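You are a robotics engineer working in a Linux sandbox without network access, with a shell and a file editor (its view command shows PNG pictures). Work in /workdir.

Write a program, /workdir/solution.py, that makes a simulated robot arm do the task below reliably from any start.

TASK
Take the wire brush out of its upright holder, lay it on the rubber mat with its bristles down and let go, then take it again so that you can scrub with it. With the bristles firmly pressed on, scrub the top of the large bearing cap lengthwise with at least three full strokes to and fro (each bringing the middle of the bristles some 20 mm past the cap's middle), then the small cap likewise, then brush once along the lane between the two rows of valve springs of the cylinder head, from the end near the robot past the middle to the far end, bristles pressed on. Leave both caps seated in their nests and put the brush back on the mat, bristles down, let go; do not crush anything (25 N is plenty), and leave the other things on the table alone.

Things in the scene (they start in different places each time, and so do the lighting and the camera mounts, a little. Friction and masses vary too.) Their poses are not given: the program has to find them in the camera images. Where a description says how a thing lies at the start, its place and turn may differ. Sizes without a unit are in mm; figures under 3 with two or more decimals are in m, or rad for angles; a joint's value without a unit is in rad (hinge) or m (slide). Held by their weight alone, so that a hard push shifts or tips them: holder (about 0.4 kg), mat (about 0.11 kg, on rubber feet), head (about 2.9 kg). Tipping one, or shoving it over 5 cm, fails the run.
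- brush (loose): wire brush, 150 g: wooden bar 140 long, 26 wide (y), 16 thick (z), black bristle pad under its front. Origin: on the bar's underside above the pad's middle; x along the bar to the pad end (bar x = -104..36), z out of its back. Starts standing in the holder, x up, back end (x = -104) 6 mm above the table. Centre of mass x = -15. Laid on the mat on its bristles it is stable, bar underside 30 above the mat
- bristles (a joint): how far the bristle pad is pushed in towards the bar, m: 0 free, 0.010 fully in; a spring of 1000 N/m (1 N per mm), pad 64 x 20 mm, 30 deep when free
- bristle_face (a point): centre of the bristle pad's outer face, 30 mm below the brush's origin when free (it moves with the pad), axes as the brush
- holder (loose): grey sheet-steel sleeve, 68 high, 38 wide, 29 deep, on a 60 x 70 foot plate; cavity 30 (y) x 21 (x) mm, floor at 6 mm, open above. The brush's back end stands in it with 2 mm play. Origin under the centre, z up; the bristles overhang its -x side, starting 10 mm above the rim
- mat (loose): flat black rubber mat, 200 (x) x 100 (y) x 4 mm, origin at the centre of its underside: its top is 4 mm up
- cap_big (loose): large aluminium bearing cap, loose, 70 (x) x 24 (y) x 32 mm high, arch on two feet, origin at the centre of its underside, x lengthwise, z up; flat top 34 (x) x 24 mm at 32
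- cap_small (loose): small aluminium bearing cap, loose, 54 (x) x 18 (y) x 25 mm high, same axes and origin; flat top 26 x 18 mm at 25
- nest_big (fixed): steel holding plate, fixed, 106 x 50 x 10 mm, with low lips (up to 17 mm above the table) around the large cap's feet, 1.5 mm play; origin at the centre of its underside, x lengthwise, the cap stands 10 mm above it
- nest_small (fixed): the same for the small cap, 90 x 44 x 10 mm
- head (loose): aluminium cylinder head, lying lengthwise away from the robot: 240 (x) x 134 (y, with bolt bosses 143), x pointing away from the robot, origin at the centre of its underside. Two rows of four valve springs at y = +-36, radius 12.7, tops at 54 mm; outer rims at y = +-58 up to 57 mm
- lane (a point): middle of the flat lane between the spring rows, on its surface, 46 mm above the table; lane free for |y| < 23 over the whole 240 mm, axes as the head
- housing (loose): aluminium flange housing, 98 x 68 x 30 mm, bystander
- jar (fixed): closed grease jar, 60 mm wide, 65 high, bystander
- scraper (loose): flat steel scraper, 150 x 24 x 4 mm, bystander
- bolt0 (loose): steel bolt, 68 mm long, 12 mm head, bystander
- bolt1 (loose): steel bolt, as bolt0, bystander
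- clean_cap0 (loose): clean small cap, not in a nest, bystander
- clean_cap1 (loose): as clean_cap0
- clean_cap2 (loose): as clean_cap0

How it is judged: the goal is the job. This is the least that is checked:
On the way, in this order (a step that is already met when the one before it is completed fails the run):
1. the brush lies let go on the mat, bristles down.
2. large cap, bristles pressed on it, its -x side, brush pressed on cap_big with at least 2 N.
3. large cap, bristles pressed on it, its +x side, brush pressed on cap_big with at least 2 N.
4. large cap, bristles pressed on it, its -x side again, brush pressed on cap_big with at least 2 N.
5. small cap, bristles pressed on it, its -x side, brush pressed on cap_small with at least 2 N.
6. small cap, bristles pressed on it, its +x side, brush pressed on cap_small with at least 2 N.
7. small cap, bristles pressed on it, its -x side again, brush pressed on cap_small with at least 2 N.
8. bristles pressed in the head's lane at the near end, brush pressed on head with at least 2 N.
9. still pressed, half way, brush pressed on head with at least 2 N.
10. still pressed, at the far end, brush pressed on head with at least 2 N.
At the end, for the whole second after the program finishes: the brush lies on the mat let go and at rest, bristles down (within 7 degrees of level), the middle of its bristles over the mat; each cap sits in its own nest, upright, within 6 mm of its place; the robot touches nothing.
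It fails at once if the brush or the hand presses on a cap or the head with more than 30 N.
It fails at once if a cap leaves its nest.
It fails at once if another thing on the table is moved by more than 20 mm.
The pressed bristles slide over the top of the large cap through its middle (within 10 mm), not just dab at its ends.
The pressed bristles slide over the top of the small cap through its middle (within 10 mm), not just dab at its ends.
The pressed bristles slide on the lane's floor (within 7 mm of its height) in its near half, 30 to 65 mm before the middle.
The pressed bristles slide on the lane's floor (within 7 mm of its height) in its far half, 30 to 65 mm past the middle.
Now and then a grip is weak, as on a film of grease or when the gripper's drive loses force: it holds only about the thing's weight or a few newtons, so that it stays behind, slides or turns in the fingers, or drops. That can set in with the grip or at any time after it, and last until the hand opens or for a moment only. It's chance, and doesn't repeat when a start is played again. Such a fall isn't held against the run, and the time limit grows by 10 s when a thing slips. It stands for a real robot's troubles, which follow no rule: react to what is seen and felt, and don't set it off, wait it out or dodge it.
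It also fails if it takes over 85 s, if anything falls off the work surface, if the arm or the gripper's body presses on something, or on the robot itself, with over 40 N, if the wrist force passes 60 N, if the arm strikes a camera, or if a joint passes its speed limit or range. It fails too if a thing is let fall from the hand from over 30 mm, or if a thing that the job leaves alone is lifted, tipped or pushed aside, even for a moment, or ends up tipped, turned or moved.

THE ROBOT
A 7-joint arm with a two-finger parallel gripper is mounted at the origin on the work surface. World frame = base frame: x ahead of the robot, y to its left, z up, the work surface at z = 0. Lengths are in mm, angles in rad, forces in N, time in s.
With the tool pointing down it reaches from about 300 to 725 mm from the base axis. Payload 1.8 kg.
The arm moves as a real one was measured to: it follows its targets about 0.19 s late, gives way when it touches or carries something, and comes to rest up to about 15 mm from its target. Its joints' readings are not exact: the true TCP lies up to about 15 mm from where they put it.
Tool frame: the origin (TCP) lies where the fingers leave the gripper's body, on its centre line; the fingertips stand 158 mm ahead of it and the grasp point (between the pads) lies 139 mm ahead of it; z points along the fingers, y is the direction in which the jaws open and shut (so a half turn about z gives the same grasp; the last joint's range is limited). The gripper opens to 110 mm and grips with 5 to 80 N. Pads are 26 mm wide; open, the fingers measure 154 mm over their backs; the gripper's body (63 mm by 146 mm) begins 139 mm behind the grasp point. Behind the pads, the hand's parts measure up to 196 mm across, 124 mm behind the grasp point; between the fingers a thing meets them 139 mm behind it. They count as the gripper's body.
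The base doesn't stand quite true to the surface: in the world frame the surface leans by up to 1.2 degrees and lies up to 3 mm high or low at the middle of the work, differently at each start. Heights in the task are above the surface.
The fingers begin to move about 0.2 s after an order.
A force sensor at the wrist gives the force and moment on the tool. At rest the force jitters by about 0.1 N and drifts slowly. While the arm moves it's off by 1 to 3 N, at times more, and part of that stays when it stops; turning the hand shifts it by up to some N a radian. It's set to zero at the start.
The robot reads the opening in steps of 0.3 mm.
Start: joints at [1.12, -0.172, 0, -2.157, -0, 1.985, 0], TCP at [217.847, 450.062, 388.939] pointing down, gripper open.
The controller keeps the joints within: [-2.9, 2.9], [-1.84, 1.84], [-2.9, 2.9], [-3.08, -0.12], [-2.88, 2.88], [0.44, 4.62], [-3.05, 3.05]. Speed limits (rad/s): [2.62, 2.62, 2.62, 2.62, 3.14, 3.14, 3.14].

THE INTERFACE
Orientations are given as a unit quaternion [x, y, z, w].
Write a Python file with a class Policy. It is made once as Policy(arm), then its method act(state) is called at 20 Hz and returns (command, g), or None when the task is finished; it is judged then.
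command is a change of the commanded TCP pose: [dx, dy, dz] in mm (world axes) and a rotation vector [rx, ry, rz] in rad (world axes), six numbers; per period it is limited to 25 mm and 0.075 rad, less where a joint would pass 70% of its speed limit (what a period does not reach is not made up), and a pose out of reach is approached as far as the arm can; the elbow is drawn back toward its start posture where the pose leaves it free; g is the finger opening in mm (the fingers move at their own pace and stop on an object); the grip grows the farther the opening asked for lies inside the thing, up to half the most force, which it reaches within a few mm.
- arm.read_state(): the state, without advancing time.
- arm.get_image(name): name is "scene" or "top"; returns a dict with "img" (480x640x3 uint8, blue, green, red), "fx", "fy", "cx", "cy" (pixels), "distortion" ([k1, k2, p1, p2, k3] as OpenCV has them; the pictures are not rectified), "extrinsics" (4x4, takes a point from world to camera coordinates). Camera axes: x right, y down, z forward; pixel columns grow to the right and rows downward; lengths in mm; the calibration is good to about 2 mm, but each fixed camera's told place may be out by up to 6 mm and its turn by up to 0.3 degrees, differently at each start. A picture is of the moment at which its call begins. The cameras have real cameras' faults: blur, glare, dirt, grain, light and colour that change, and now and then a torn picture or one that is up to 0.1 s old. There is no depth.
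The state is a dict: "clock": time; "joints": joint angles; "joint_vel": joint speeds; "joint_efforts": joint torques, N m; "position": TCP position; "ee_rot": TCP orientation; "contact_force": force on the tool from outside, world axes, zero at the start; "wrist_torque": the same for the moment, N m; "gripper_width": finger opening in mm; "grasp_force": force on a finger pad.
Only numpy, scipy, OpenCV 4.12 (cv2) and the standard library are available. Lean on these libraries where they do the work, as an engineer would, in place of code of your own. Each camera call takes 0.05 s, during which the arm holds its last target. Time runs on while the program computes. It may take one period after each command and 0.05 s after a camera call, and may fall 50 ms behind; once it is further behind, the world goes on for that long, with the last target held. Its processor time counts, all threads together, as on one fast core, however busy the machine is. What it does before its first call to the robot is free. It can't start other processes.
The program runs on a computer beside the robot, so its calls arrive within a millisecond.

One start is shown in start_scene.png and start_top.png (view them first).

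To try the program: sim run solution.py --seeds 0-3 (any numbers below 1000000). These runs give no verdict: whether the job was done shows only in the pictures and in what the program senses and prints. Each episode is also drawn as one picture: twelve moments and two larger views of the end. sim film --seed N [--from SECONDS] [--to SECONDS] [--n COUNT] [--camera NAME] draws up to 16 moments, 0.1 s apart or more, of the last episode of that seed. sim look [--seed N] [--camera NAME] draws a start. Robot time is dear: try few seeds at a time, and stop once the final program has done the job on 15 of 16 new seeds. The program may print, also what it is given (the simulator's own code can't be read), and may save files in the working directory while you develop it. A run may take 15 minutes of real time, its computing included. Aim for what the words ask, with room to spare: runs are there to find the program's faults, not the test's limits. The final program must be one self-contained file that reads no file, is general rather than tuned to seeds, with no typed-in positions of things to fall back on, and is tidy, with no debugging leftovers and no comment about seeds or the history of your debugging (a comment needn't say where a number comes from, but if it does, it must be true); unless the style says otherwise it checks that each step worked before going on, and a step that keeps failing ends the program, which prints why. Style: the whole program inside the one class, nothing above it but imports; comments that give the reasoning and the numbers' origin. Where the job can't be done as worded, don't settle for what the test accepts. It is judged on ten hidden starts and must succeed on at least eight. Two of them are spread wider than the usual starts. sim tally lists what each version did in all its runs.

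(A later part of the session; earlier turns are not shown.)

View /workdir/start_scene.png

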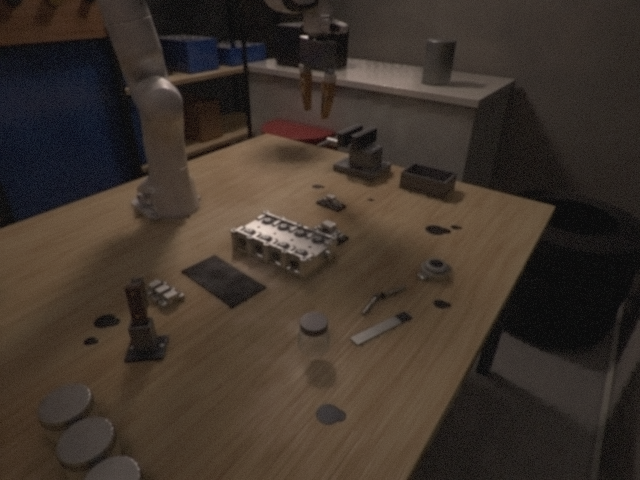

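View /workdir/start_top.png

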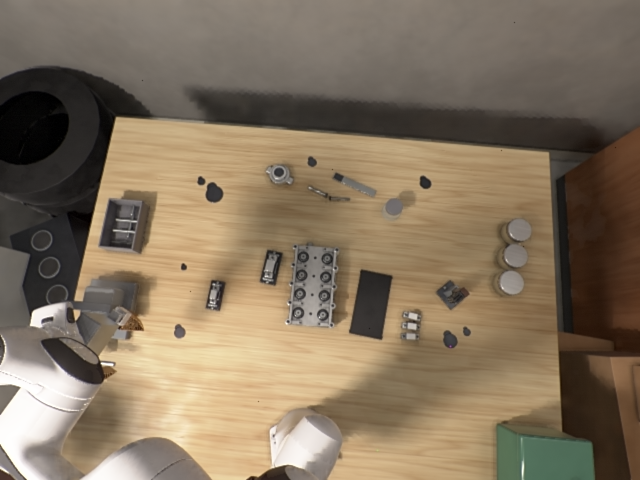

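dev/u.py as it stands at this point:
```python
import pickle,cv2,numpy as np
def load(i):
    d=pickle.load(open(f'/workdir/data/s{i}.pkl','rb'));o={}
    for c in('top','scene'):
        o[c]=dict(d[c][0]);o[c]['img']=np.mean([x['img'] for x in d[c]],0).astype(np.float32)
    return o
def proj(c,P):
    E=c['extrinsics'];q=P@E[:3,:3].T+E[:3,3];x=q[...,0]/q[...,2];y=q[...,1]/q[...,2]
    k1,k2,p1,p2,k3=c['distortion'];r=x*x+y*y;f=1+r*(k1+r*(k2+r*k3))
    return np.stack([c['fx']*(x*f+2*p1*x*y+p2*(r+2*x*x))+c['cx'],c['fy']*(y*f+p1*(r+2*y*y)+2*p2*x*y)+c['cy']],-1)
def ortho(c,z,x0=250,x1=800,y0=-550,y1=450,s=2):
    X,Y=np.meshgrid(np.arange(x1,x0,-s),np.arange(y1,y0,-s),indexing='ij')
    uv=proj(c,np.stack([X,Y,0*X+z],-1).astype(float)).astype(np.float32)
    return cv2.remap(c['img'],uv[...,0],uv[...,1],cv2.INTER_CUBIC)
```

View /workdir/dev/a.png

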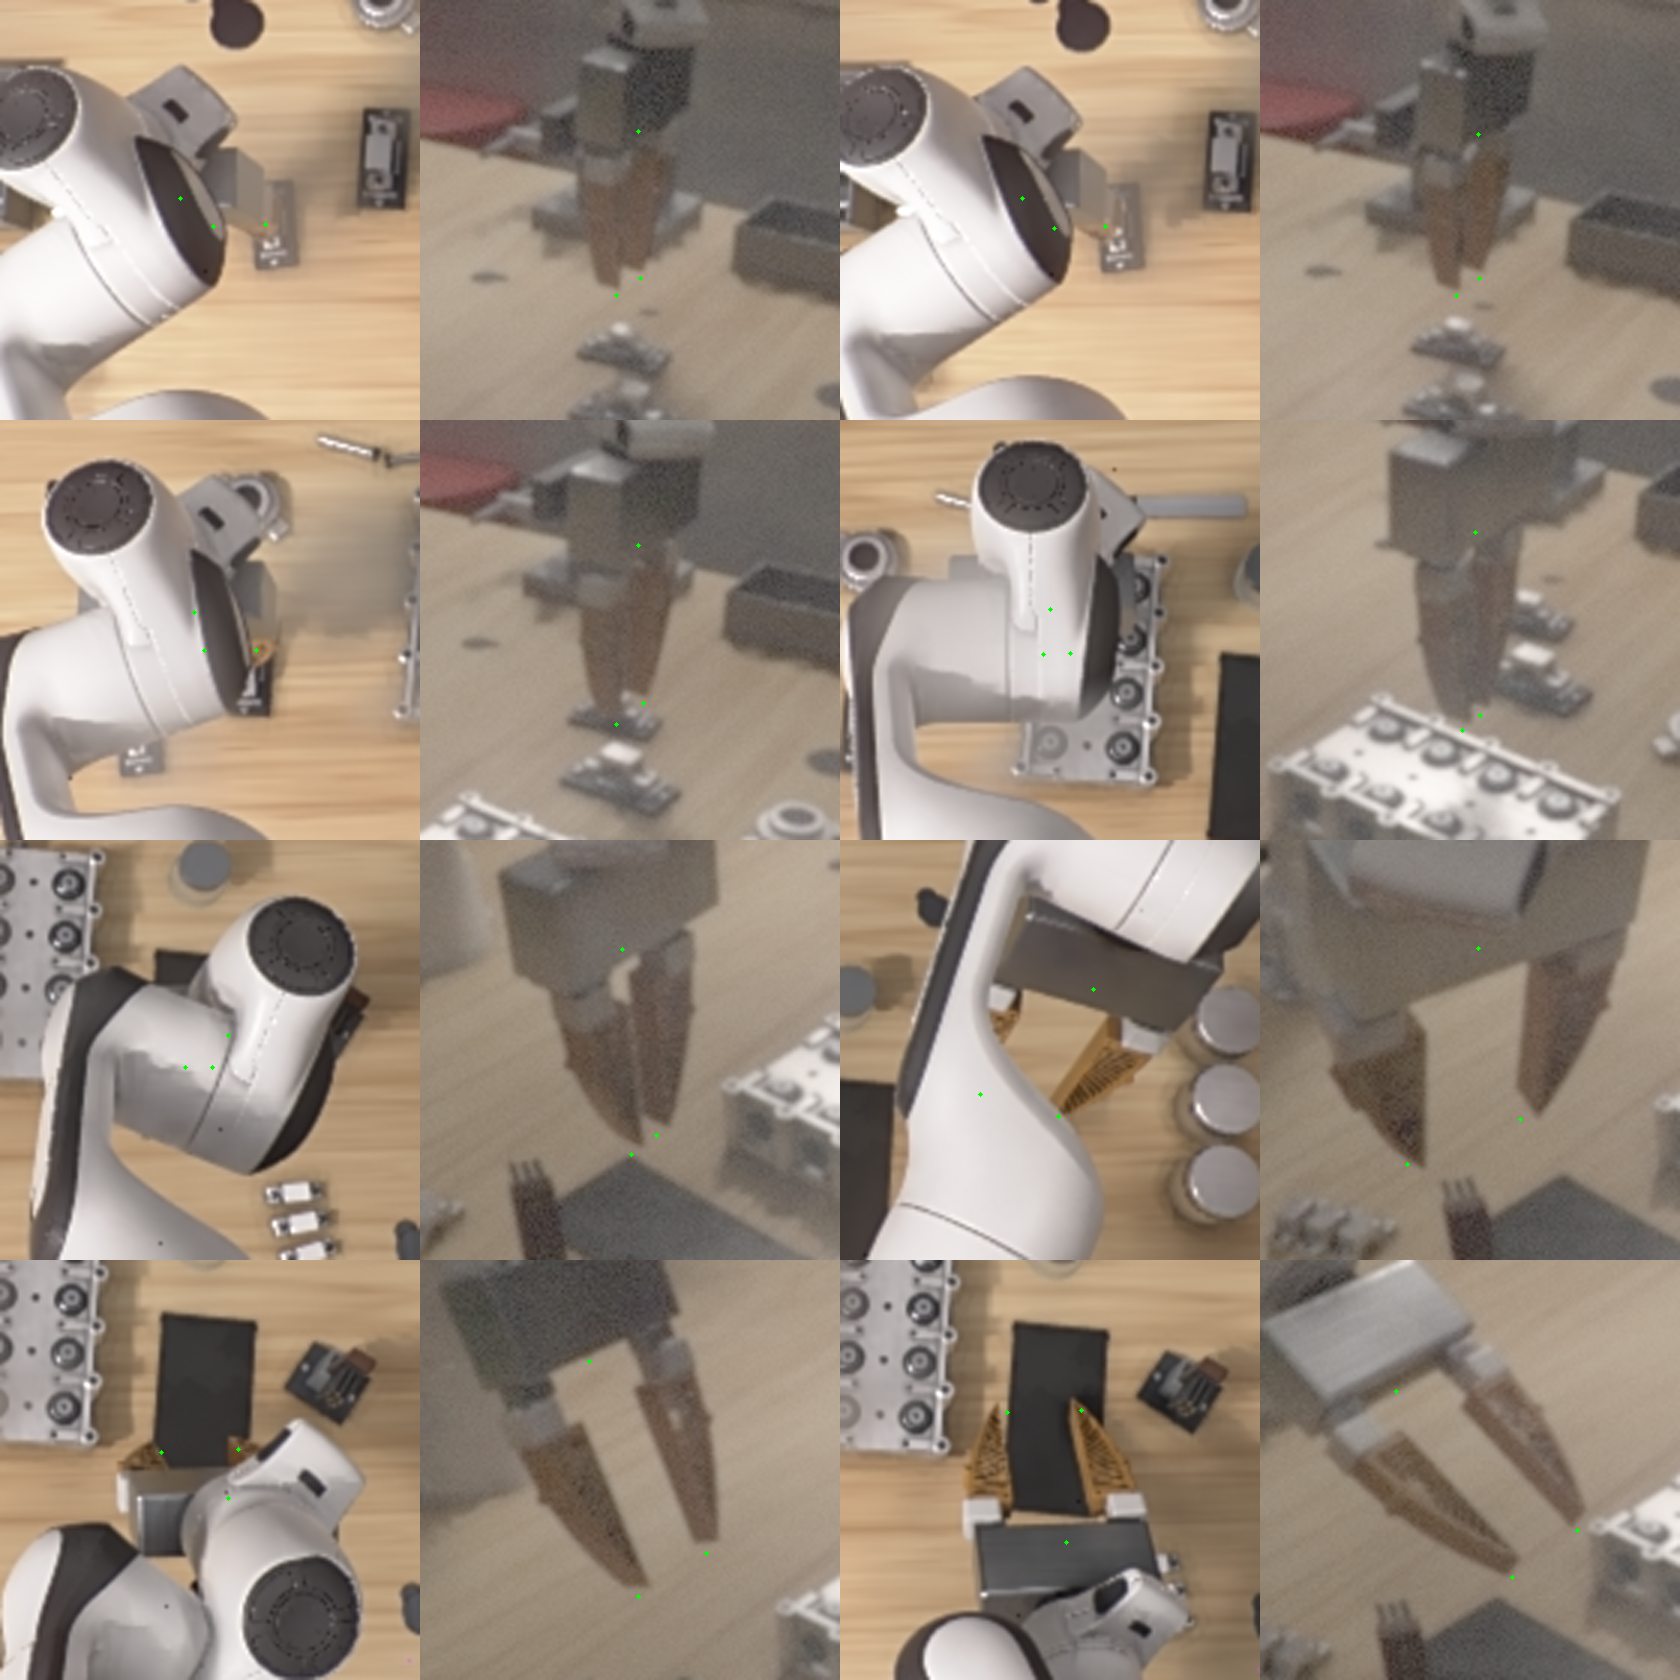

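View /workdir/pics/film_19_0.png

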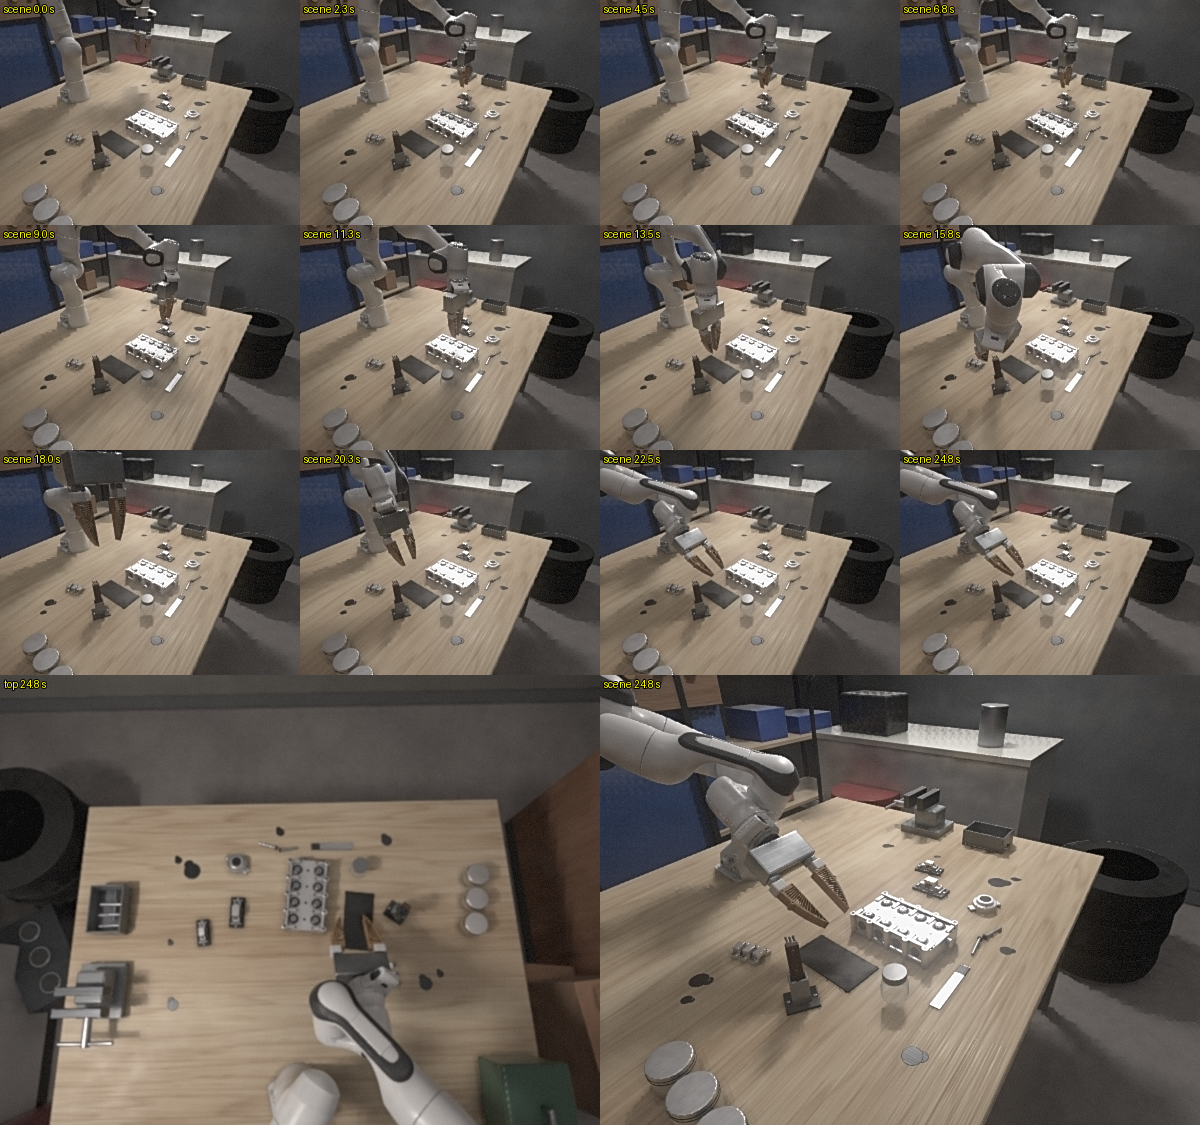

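```bash
cd /workdir/dev; cat > det.py <<'E'
from u import *
import time
cv2.setNumThreads(1)
S=3.0;X0,X1,Y0,Y1=150,900,-600,600
def plan(c,z):
    X,Y=np.meshgrid(np.arange(X0,X1,S),np.arange(Y0,Y1,S),indexing='ij')
    uv=proj(c,np.stack([X,Y,0*X+z],-1).astype(float)).astype(np.float32)
    return cv2.remap(np.log(c['img'].mean(2)+20),uv[...,0],uv[...,1],cv2.INTER_LINEAR)
def tmpl(fn,half,yaw):
    c,s=np.cos(yaw),np.sin(yaw)
    nx=int((half[0]*abs(c)+half[1]*abs(s))/S)+1;ny=int((half[0]*abs(s)+half[1]*abs(c))/S)+1
    X,Y=np.meshgrid(np.arange(-nx,nx+1)*S,np.arange(-ny,ny+1)*S,indexing='ij')
    x,y=c*X+s*Y,c*Y-s*X
    m=((abs(x)<half[0])&(abs(y)<half[1])).astype(np.float32)
    t=fn(abs(x),abs(y)).astype(np.float32);t=(t-t[m>0].mean())*m
    return t/np.linalg.norm(t),m
def rect(x,y,a,b): return np.clip((a-x)/S+.5,0,1)*np.clip((b-y)/S+.5,0,1)
def head(x,y):
    r=np.hypot(abs(x-58)-29,y-36)
    return -np.clip((14-r)/S+.5,0,1)+.6*np.clip((6-r)/S+.5,0,1)
O={'mat':(4,(112,62),lambda x,y:-rect(x,y,100,50)),
'head':(52,(112,54),head),
'big':(12,(61,33),lambda x,y:-rect(x,y,53,25)+.5*rect(x,y,33,12)),
'small':(12,(53,30),lambda x,y:-rect(x,y,45,22)+.5*rect(x,y,26,9)),
'holder':(5,(42,46),lambda x,y:-rect(x,y,30,35))}
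def find(c,name,n=3):
    z,half,fn=O[name];I=plan(c,z);best=np.full(I.shape,-1.);by=best*0
    for yaw in np.radians(np.arange(-45,46,5)):
        t,m=tmpl(fn,half,yaw)
        a=cv2.filter2D(I,-1,t);s1=cv2.filter2D(I,-1,m);s2=cv2.filter2D(I*I,-1,m);N=m.sum()
        v=a/np.sqrt(np.maximum(s2-s1*s1/N,0)+N*.08**2)
        by[v>best]=yaw;best=np.maximum(best,v)
    o=[]
    for k in range(n):
        i,j=np.unravel_index(best.argmax(),best.shape);o.append((X0+i*S,Y0+j*S,round(np.degrees(by[i,j])),round(best[i,j],2)))
        best[max(i-15,0):i+15,max(j-15,0):j+15]=-1
    return [tuple(float(v) for v in r) for r in o]
if __name__=='__main__':
  for i in range(18):
    c=load(i)['top'];print(i)
    for n in O:
        t=time.time();r=find(c,n,4);print('  ',n,r,'%.2f'%(time.time()-t))
E
python3 det.py
```

```text
0
   mat [(516.0, -210.0, -5.0, 0.93), (576.0, 597.0, 0.0, 0.81), (468.0, -204.0, -5.0, 0.53), (315.0, 591.0, 45.0, 0.49)] 0.51
   head [(600.0, -39.0, -5.0, 0.59), (543.0, -33.0, -5.0, 0.49), (657.0, -45.0, -5.0, 0.4), (486.0, -30.0, -5.0, 0.39)] 0.50
   big [(555.0, -237.0, -5.0, 0.57), (471.0, -180.0, -5.0, 0.56), (468.0, -228.0, -5.0, 0.54), (561.0, -189.0, -5.0, 0.53)] 0.48
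   small [(459.0, -228.0, -5.0, 0.57), (465.0, -177.0, -5.0, 0.57), (564.0, -240.0, -5.0, 0.56), (570.0, -189.0, -5.0, 0.55)] 0.43
   holder [(711.0, 366.0, -35.0, 0.77), (540.0, -339.0, -35.0, 0.76), (714.0, -243.0, 10.0, 0.66), (651.0, -600.0, -45.0, 0.64)] 0.43
1
   mat [(483.0, -243.0, 0.0, 0.94), (315.0, 588.0, 20.0, 0.57), (576.0, 594.0, -5.0, 0.54), (528.0, -243.0, 0.0, 0.5)] 0.52
   head [(537.0, 147.0, 0.0, 0.5), (483.0, 147.0, 0.0, 0.35), (897.0, 93.0, 0.0, 0.35), (594.0, 147.0, 0.0, 0.34)] 0.51
   big [(495.0, 372.0, 20.0, 0.61), (639.0, 303.0, -10.0, 0.6), (525.0, -264.0, 0.0, 0.56), (438.0, -264.0, 0.0, 0.53)] 0.48
   small [(492.0, 372.0, 20.0, 0.62), (531.0, -267.0, 0.0, 0.57), (429.0, -267.0, 0.0, 0.56), (429.0, -216.0, 0.0, 0.54)] 0.43
   holder [(696.0, 369.0, -25.0, 0.74), (546.0, -345.0, 20.0, 0.71), (507.0, 597.0, 0.0, 0.63), (621.0, 597.0, 0.0, 0.61)] 0.43
2
   mat [(489.0, -240.0, -5.0, 0.96), (567.0, 597.0, -5.0, 0.68), (441.0, -237.0, -5.0, 0.54), (510.0, -30.0, 5.0, 0.54)] 0.52
   head [(546.0, 36.0, 0.0, 0.53), (603.0, 36.0, 0.0, 0.39), (489.0, 30.0, 5.0, 0.39), (873.0, 36.0, 30.0, 0.34)] 0.49
   big [(528.0, -264.0, -5.0, 0.58), (441.0, -258.0, -5.0, 0.57), (444.0, -213.0, -5.0, 0.55), (534.0, -219.0, -5.0, 0.55)] 0.47
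   small [(537.0, -270.0, -5.0, 0.58), (432.0, -261.0, -5.0, 0.58), (540.0, -216.0, -5.0, 0.56), (438.0, -210.0, -5.0, 0.55)] 0.42
   holder [(711.0, 366.0, -35.0, 0.77), (708.0, -237.0, -30.0, 0.62), (420.0, -249.0, -5.0, 0.61), (555.0, -258.0, -5.0, 0.61)] 0.42
3
   mat [(450.0, -183.0, 0.0, 0.95), (543.0, 597.0, 0.0, 0.67), (402.0, -183.0, 0.0, 0.53), (495.0, -183.0, 0.0, 0.51)] 0.52
   head [(627.0, 12.0, 10.0, 0.55), (570.0, 3.0, 10.0, 0.48), (681.0, 21.0, 10.0, 0.46), (513.0, -6.0, 10.0, 0.38)] 0.50
   big [(405.0, -207.0, 0.0, 0.56), (405.0, -159.0, 0.0, 0.55), (495.0, -207.0, 0.0, 0.54), (495.0, -159.0, 0.0, 0.54)] 0.47
   small [(396.0, -210.0, 0.0, 0.59), (396.0, -156.0, 0.0, 0.56), (501.0, -210.0, 0.0, 0.56), (561.0, 561.0, 0.0, 0.56)] 0.43
   holder [(381.0, -198.0, 0.0, 0.65), (603.0, -324.0, 20.0, 0.63), (648.0, -600.0, -45.0, 0.63), (519.0, -198.0, 0.0, 0.6)] 0.43
4
   mat [(453.0, -207.0, 0.0, 0.94), (573.0, 597.0, 0.0, 0.66), (498.0, -207.0, 0.0, 0.56), (312.0, 582.0, 15.0, 0.51)] 0.52
   head [(660.0, 30.0, 0.0, 0.58), (603.0, 30.0, 0.0, 0.52), (717.0, 24.0, -5.0, 0.49), (549.0, 33.0, 0.0, 0.45)] 0.50
   big [(396.0, 402.0, -15.0, 0.59), (498.0, -183.0, 0.0, 0.58), (498.0, -231.0, 0.0, 0.56), (576.0, 351.0, 5.0, 0.55)] 0.47
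   small [(390.0, 402.0, -15.0, 0.65), (504.0, -180.0, 0.0, 0.58), (504.0, -234.0, 0.0, 0.56), (399.0, -180.0, 0.0, 0.55)] 0.43
   holder [(699.0, 360.0, -40.0, 0.76), (579.0, -372.0, -40.0, 0.75), (522.0, -195.0, 0.0, 0.62), (705.0, -225.0, 0.0, 0.59)] 0.44
5
   mat [(504.0, -168.0, -5.0, 0.95), (582.0, 597.0, 0.0, 0.65), (549.0, -171.0, -5.0, 0.55), (456.0, -165.0, -5.0, 0.49)] 0.53
   head [(486.0, 12.0, 5.0, 0.59), (429.0, 6.0, 5.0, 0.5), (543.0, 18.0, 5.0, 0.47), (375.0, 3.0, 5.0, 0.4)] 0.50
   big [(162.0, 597.0, 0.0, 0.62), (468.0, 165.0, -20.0, 0.61), (603.0, 243.0, -15.0, 0.57), (546.0, -192.0, -5.0, 0.57)] 0.47
   small [(171.0, 597.0, 0.0, 0.68), (576.0, -63.0, 5.0, 0.6), (504.0, -69.0, 5.0, 0.58), (450.0, -189.0, -5.0, 0.57)] 0.44
   holder [(705.0, 363.0, -40.0, 0.76), (627.0, -324.0, 5.0, 0.7), (339.0, 585.0, -5.0, 0.64), (435.0, -177.0, 0.0, 0.62)] 0.44
6
   mat [(420.0, -279.0, 5.0, 0.95), (576.0, 597.0, 0.0, 0.63), (465.0, -273.0, 5.0, 0.51), (372.0, -282.0, 5.0, 0.5)] 0.53
   head [(462.0, 6.0, 5.0, 0.54), (405.0, 0.0, 5.0, 0.46), (519.0, 9.0, 5.0, 0.46), (348.0, -3.0, 5.0, 0.36)] 0.51
   big [(576.0, 336.0, 0.0, 0.61), (462.0, -249.0, 5.0, 0.58), (417.0, 165.0, -5.0, 0.56), (372.0, -258.0, 5.0, 0.56)] 0.49
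   small [(468.0, -246.0, 5.0, 0.58), (363.0, -255.0, 5.0, 0.56), (474.0, -297.0, 5.0, 0.56), (573.0, 336.0, 0.0, 0.55)] 0.45
   holder [(699.0, 363.0, -40.0, 0.78), (510.0, 597.0, 0.0, 0.63), (486.0, -258.0, 5.0, 0.62), (591.0, -237.0, 25.0, 0.6)] 0.45
7
   mat [(399.0, -252.0, -5.0, 0.92), (555.0, 597.0, -5.0, 0.56), (444.0, -255.0, -5.0, 0.54), (351.0, -249.0, -5.0, 0.5)] 0.53
   head [(597.0, -72.0, 0.0, 0.6), (654.0, -72.0, 0.0, 0.54), (540.0, -75.0, 0.0, 0.5), (711.0, -72.0, 0.0, 0.43)] 0.51
   big [(354.0, -225.0, -5.0, 0.57), (441.0, -273.0, -5.0, 0.54), (537.0, 189.0, 20.0, 0.52), (588.0, 321.0, -20.0, 0.51)] 0.49
   small [(348.0, -222.0, -5.0, 0.57), (450.0, -276.0, -5.0, 0.56), (345.0, -273.0, -5.0, 0.56), (657.0, -237.0, 15.0, 0.5)] 0.46
   holder [(570.0, -228.0, -5.0, 0.81), (702.0, 363.0, -30.0, 0.75), (465.0, -267.0, -5.0, 0.68), (648.0, -600.0, -45.0, 0.66)] 0.45
8
   mat [(453.0, -180.0, -5.0, 0.94), (558.0, 597.0, 0.0, 0.55), (498.0, -183.0, -5.0, 0.54), (405.0, -177.0, -5.0, 0.52)] 0.54
   head [(510.0, -12.0, 0.0, 0.56), (564.0, -15.0, 0.0, 0.48), (453.0, -12.0, 0.0, 0.47), (621.0, -15.0, 0.0, 0.38)] 0.52
   big [(411.0, -153.0, -5.0, 0.59), (336.0, 291.0, -10.0, 0.57), (498.0, -207.0, -5.0, 0.56), (408.0, -201.0, -5.0, 0.55)] 0.48
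   small [(402.0, -150.0, -5.0, 0.59), (504.0, -210.0, -5.0, 0.58), (399.0, -204.0, -5.0, 0.57), (459.0, 72.0, 0.0, 0.55)] 0.44
   holder [(516.0, -303.0, 25.0, 0.78), (705.0, 360.0, -40.0, 0.76), (690.0, -600.0, 0.0, 0.71), (726.0, -198.0, -30.0, 0.64)] 0.44
9
   mat [(531.0, -138.0, -5.0, 0.95), (573.0, 597.0, -5.0, 0.63), (576.0, -144.0, -5.0, 0.54), (483.0, -135.0, -5.0, 0.51)] 0.54
   head [(471.0, 102.0, 5.0, 0.51), (414.0, 99.0, 5.0, 0.43), (528.0, 108.0, 5.0, 0.38), (357.0, 93.0, 5.0, 0.34)] 0.51
   big [(609.0, 300.0, 10.0, 0.61), (573.0, -165.0, -5.0, 0.58), (483.0, -156.0, -5.0, 0.56), (489.0, -111.0, -5.0, 0.56)] 0.47
   small [(579.0, -168.0, -5.0, 0.59), (585.0, -117.0, -5.0, 0.57), (477.0, -159.0, -5.0, 0.56), (480.0, -105.0, -5.0, 0.56)] 0.43
   holder [(708.0, 363.0, -35.0, 0.73), (564.0, -324.0, 25.0, 0.7), (342.0, 585.0, -5.0, 0.63), (597.0, -159.0, -5.0, 0.62)] 0.44
10
   mat [(420.0, -99.0, 0.0, 0.92), (585.0, 597.0, 0.0, 0.7), (315.0, 588.0, 20.0, 0.61), (465.0, -102.0, -5.0, 0.5)] 0.53
   head [(456.0, 120.0, 10.0, 0.54), (513.0, 129.0, 10.0, 0.42), (402.0, 111.0, 10.0, 0.4), (759.0, -18.0, 25.0, 0.3)] 0.52
   big [(579.0, 345.0, 20.0, 0.63), (375.0, -117.0, -5.0, 0.58), (465.0, -123.0, -5.0, 0.55), (378.0, -72.0, -5.0, 0.53)] 0.48
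   small [(579.0, 345.0, 20.0, 0.7), (366.0, -120.0, -5.0, 0.58), (369.0, -69.0, 0.0, 0.57), (471.0, -126.0, 0.0, 0.55)] 0.45
   holder [(705.0, 363.0, -40.0, 0.76), (582.0, -378.0, -20.0, 0.71), (648.0, -600.0, -45.0, 0.64), (708.0, -240.0, 40.0, 0.61)] 0.44
11
   mat [(405.0, -288.0, 0.0, 0.91), (561.0, 597.0, 0.0, 0.56), (450.0, -288.0, 0.0, 0.52), (357.0, -288.0, 0.0, 0.51)] 0.51
   head [(519.0, -99.0, 5.0, 0.46), (462.0, -102.0, 5.0, 0.39), (573.0, -93.0, 5.0, 0.38), (504.0, 9.0, 5.0, 0.33)] 0.49
   big [(558.0, 249.0, 5.0, 0.61), (597.0, 333.0, 0.0, 0.59), (447.0, -309.0, 0.0, 0.55), (447.0, -261.0, 0.0, 0.54)] 0.46
   small [(600.0, 330.0, 0.0, 0.59), (456.0, -312.0, 0.0, 0.56), (351.0, -258.0, 0.0, 0.55), (456.0, -258.0, 0.0, 0.55)] 0.42
   holder [(414.0, -411.0, -45.0, 0.82), (693.0, 363.0, -45.0, 0.7), (336.0, -273.0, 0.0, 0.6), (471.0, -300.0, 0.0, 0.6)] 0.40
12
   mat [(501.0, -117.0, 0.0, 0.96), (558.0, 597.0, 0.0, 0.62), (453.0, -117.0, 0.0, 0.52), (546.0, -117.0, 0.0, 0.51)] 0.42
   head [(597.0, 111.0, 0.0, 0.59), (654.0, 111.0, 0.0, 0.5), (543.0, 114.0, 0.0, 0.48), (711.0, 111.0, 0.0, 0.4)] 0.38
   big [(663.0, 204.0, 0.0, 0.62), (456.0, -93.0, 0.0, 0.6), (546.0, -138.0, 0.0, 0.57), (456.0, -141.0, 0.0, 0.56)] 0.38
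   small [(447.0, -90.0, 0.0, 0.6), (552.0, -141.0, 0.0, 0.6), (447.0, -144.0, 0.0, 0.58), (669.0, 201.0, -5.0, 0.57)] 0.32
   holder [(705.0, 366.0, -40.0, 0.77), (495.0, -378.0, -15.0, 0.7), (471.0, -546.0, -45.0, 0.64), (621.0, 597.0, 0.0, 0.63)] 0.38
13
   mat [(579.0, -99.0, 5.0, 0.95), (570.0, 597.0, 0.0, 0.75), (624.0, -96.0, 5.0, 0.54), (531.0, -102.0, 5.0, 0.53)] 0.39
   head [(642.0, 135.0, 0.0, 0.47), (585.0, 135.0, 0.0, 0.4), (699.0, 132.0, 0.0, 0.37), (531.0, 132.0, 5.0, 0.31)] 0.38
   big [(624.0, -120.0, 5.0, 0.57), (534.0, -126.0, 5.0, 0.57), (531.0, -78.0, 5.0, 0.55), (621.0, -72.0, 5.0, 0.54)] 0.37
   small [(714.0, 54.0, 0.0, 0.57), (633.0, -120.0, 5.0, 0.57), (525.0, -129.0, 5.0, 0.57), (522.0, -78.0, 5.0, 0.56)] 0.32
   holder [(708.0, 366.0, -40.0, 0.72), (630.0, -318.0, -5.0, 0.67), (648.0, -108.0, 5.0, 0.63), (507.0, -90.0, 0.0, 0.62)] 0.34
14
   mat [(417.0, -63.0, -5.0, 0.92), (549.0, 597.0, 0.0, 0.59), (369.0, -60.0, -5.0, 0.55), (453.0, -261.0, -25.0, 0.46)] 0.39
   head [(603.0, 171.0, 0.0, 0.57), (657.0, 168.0, 0.0, 0.47), (546.0, 171.0, 0.0, 0.42), (714.0, 171.0, 0.0, 0.37)] 0.38
   big [(411.0, 168.0, -5.0, 0.59), (372.0, -36.0, -5.0, 0.58), (369.0, -84.0, -5.0, 0.54), (462.0, -45.0, -5.0, 0.51)] 0.39
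   small [(366.0, -33.0, -5.0, 0.57), (360.0, -84.0, -5.0, 0.55), (471.0, -42.0, -5.0, 0.53), (405.0, 168.0, -5.0, 0.52)] 0.32
   holder [(699.0, 369.0, -40.0, 0.76), (660.0, -201.0, 45.0, 0.65), (498.0, -267.0, 15.0, 0.63), (639.0, -600.0, 0.0, 0.61)] 0.32
15
   mat [(600.0, -90.0, 5.0, 0.93), (552.0, -96.0, 5.0, 0.56), (558.0, 597.0, -5.0, 0.51), (645.0, -87.0, 5.0, 0.5)] 0.40
   head [(441.0, 51.0, 5.0, 0.52), (498.0, 57.0, 5.0, 0.46), (555.0, 63.0, 5.0, 0.38), (387.0, 45.0, 5.0, 0.38)] 0.43
   big [(552.0, -72.0, 5.0, 0.59), (495.0, 327.0, 20.0, 0.54), (555.0, -120.0, 5.0, 0.53), (645.0, -111.0, 5.0, 0.53)] 0.39
   small [(543.0, -69.0, 5.0, 0.61), (546.0, -120.0, 5.0, 0.56), (648.0, -60.0, 5.0, 0.53), (651.0, -111.0, 5.0, 0.52)] 0.34
   holder [(702.0, 366.0, -30.0, 0.77), (558.0, -333.0, 40.0, 0.67), (675.0, -201.0, 45.0, 0.67), (531.0, -84.0, 5.0, 0.62)] 0.35
16
   mat [(489.0, -153.0, 5.0, 0.92), (552.0, 597.0, 0.0, 0.55), (534.0, -150.0, 5.0, 0.51), (441.0, -156.0, 5.0, 0.49)] 0.37
   head [(432.0, 156.0, 10.0, 0.53), (375.0, 147.0, 10.0, 0.41), (486.0, 165.0, 10.0, 0.4), (417.0, 270.0, 5.0, 0.34)] 0.38
   big [(360.0, 318.0, -5.0, 0.61), (444.0, -177.0, 5.0, 0.58), (534.0, -174.0, 5.0, 0.54), (444.0, -129.0, 5.0, 0.53)] 0.35
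   small [(357.0, 318.0, -5.0, 0.6), (438.0, -180.0, 5.0, 0.58), (435.0, -126.0, 5.0, 0.57), (540.0, -123.0, 0.0, 0.55)] 0.34
   holder [(699.0, 357.0, -35.0, 0.77), (594.0, -384.0, -30.0, 0.75), (663.0, -600.0, 0.0, 0.74), (699.0, -201.0, 5.0, 0.67)] 0.37
17
   mat [(378.0, -240.0, 0.0, 0.9), (570.0, 597.0, 0.0, 0.69), (423.0, -240.0, 0.0, 0.53), (297.0, 588.0, 45.0, 0.48)] 0.48
   head [(483.0, -15.0, -10.0, 0.61), (426.0, -6.0, -10.0, 0.54), (537.0, -24.0, -10.0, 0.47), (369.0, 3.0, -10.0, 0.41)] 0.37
   big [(423.0, -216.0, 0.0, 0.58), (333.0, -219.0, 0.0, 0.57), (423.0, -264.0, 0.0, 0.5), (711.0, 381.0, 40.0, 0.49)] 0.36
   small [(327.0, -216.0, 0.0, 0.57), (432.0, -264.0, 0.0, 0.57), (429.0, -213.0, 0.0, 0.56), (408.0, -90.0, -5.0, 0.54)] 0.35
   holder [(699.0, 369.0, -35.0, 0.78), (621.0, 597.0, 0.0, 0.67), (573.0, -321.0, -5.0, 0.66), (309.0, -228.0, 0.0, 0.65)] 0.31
```

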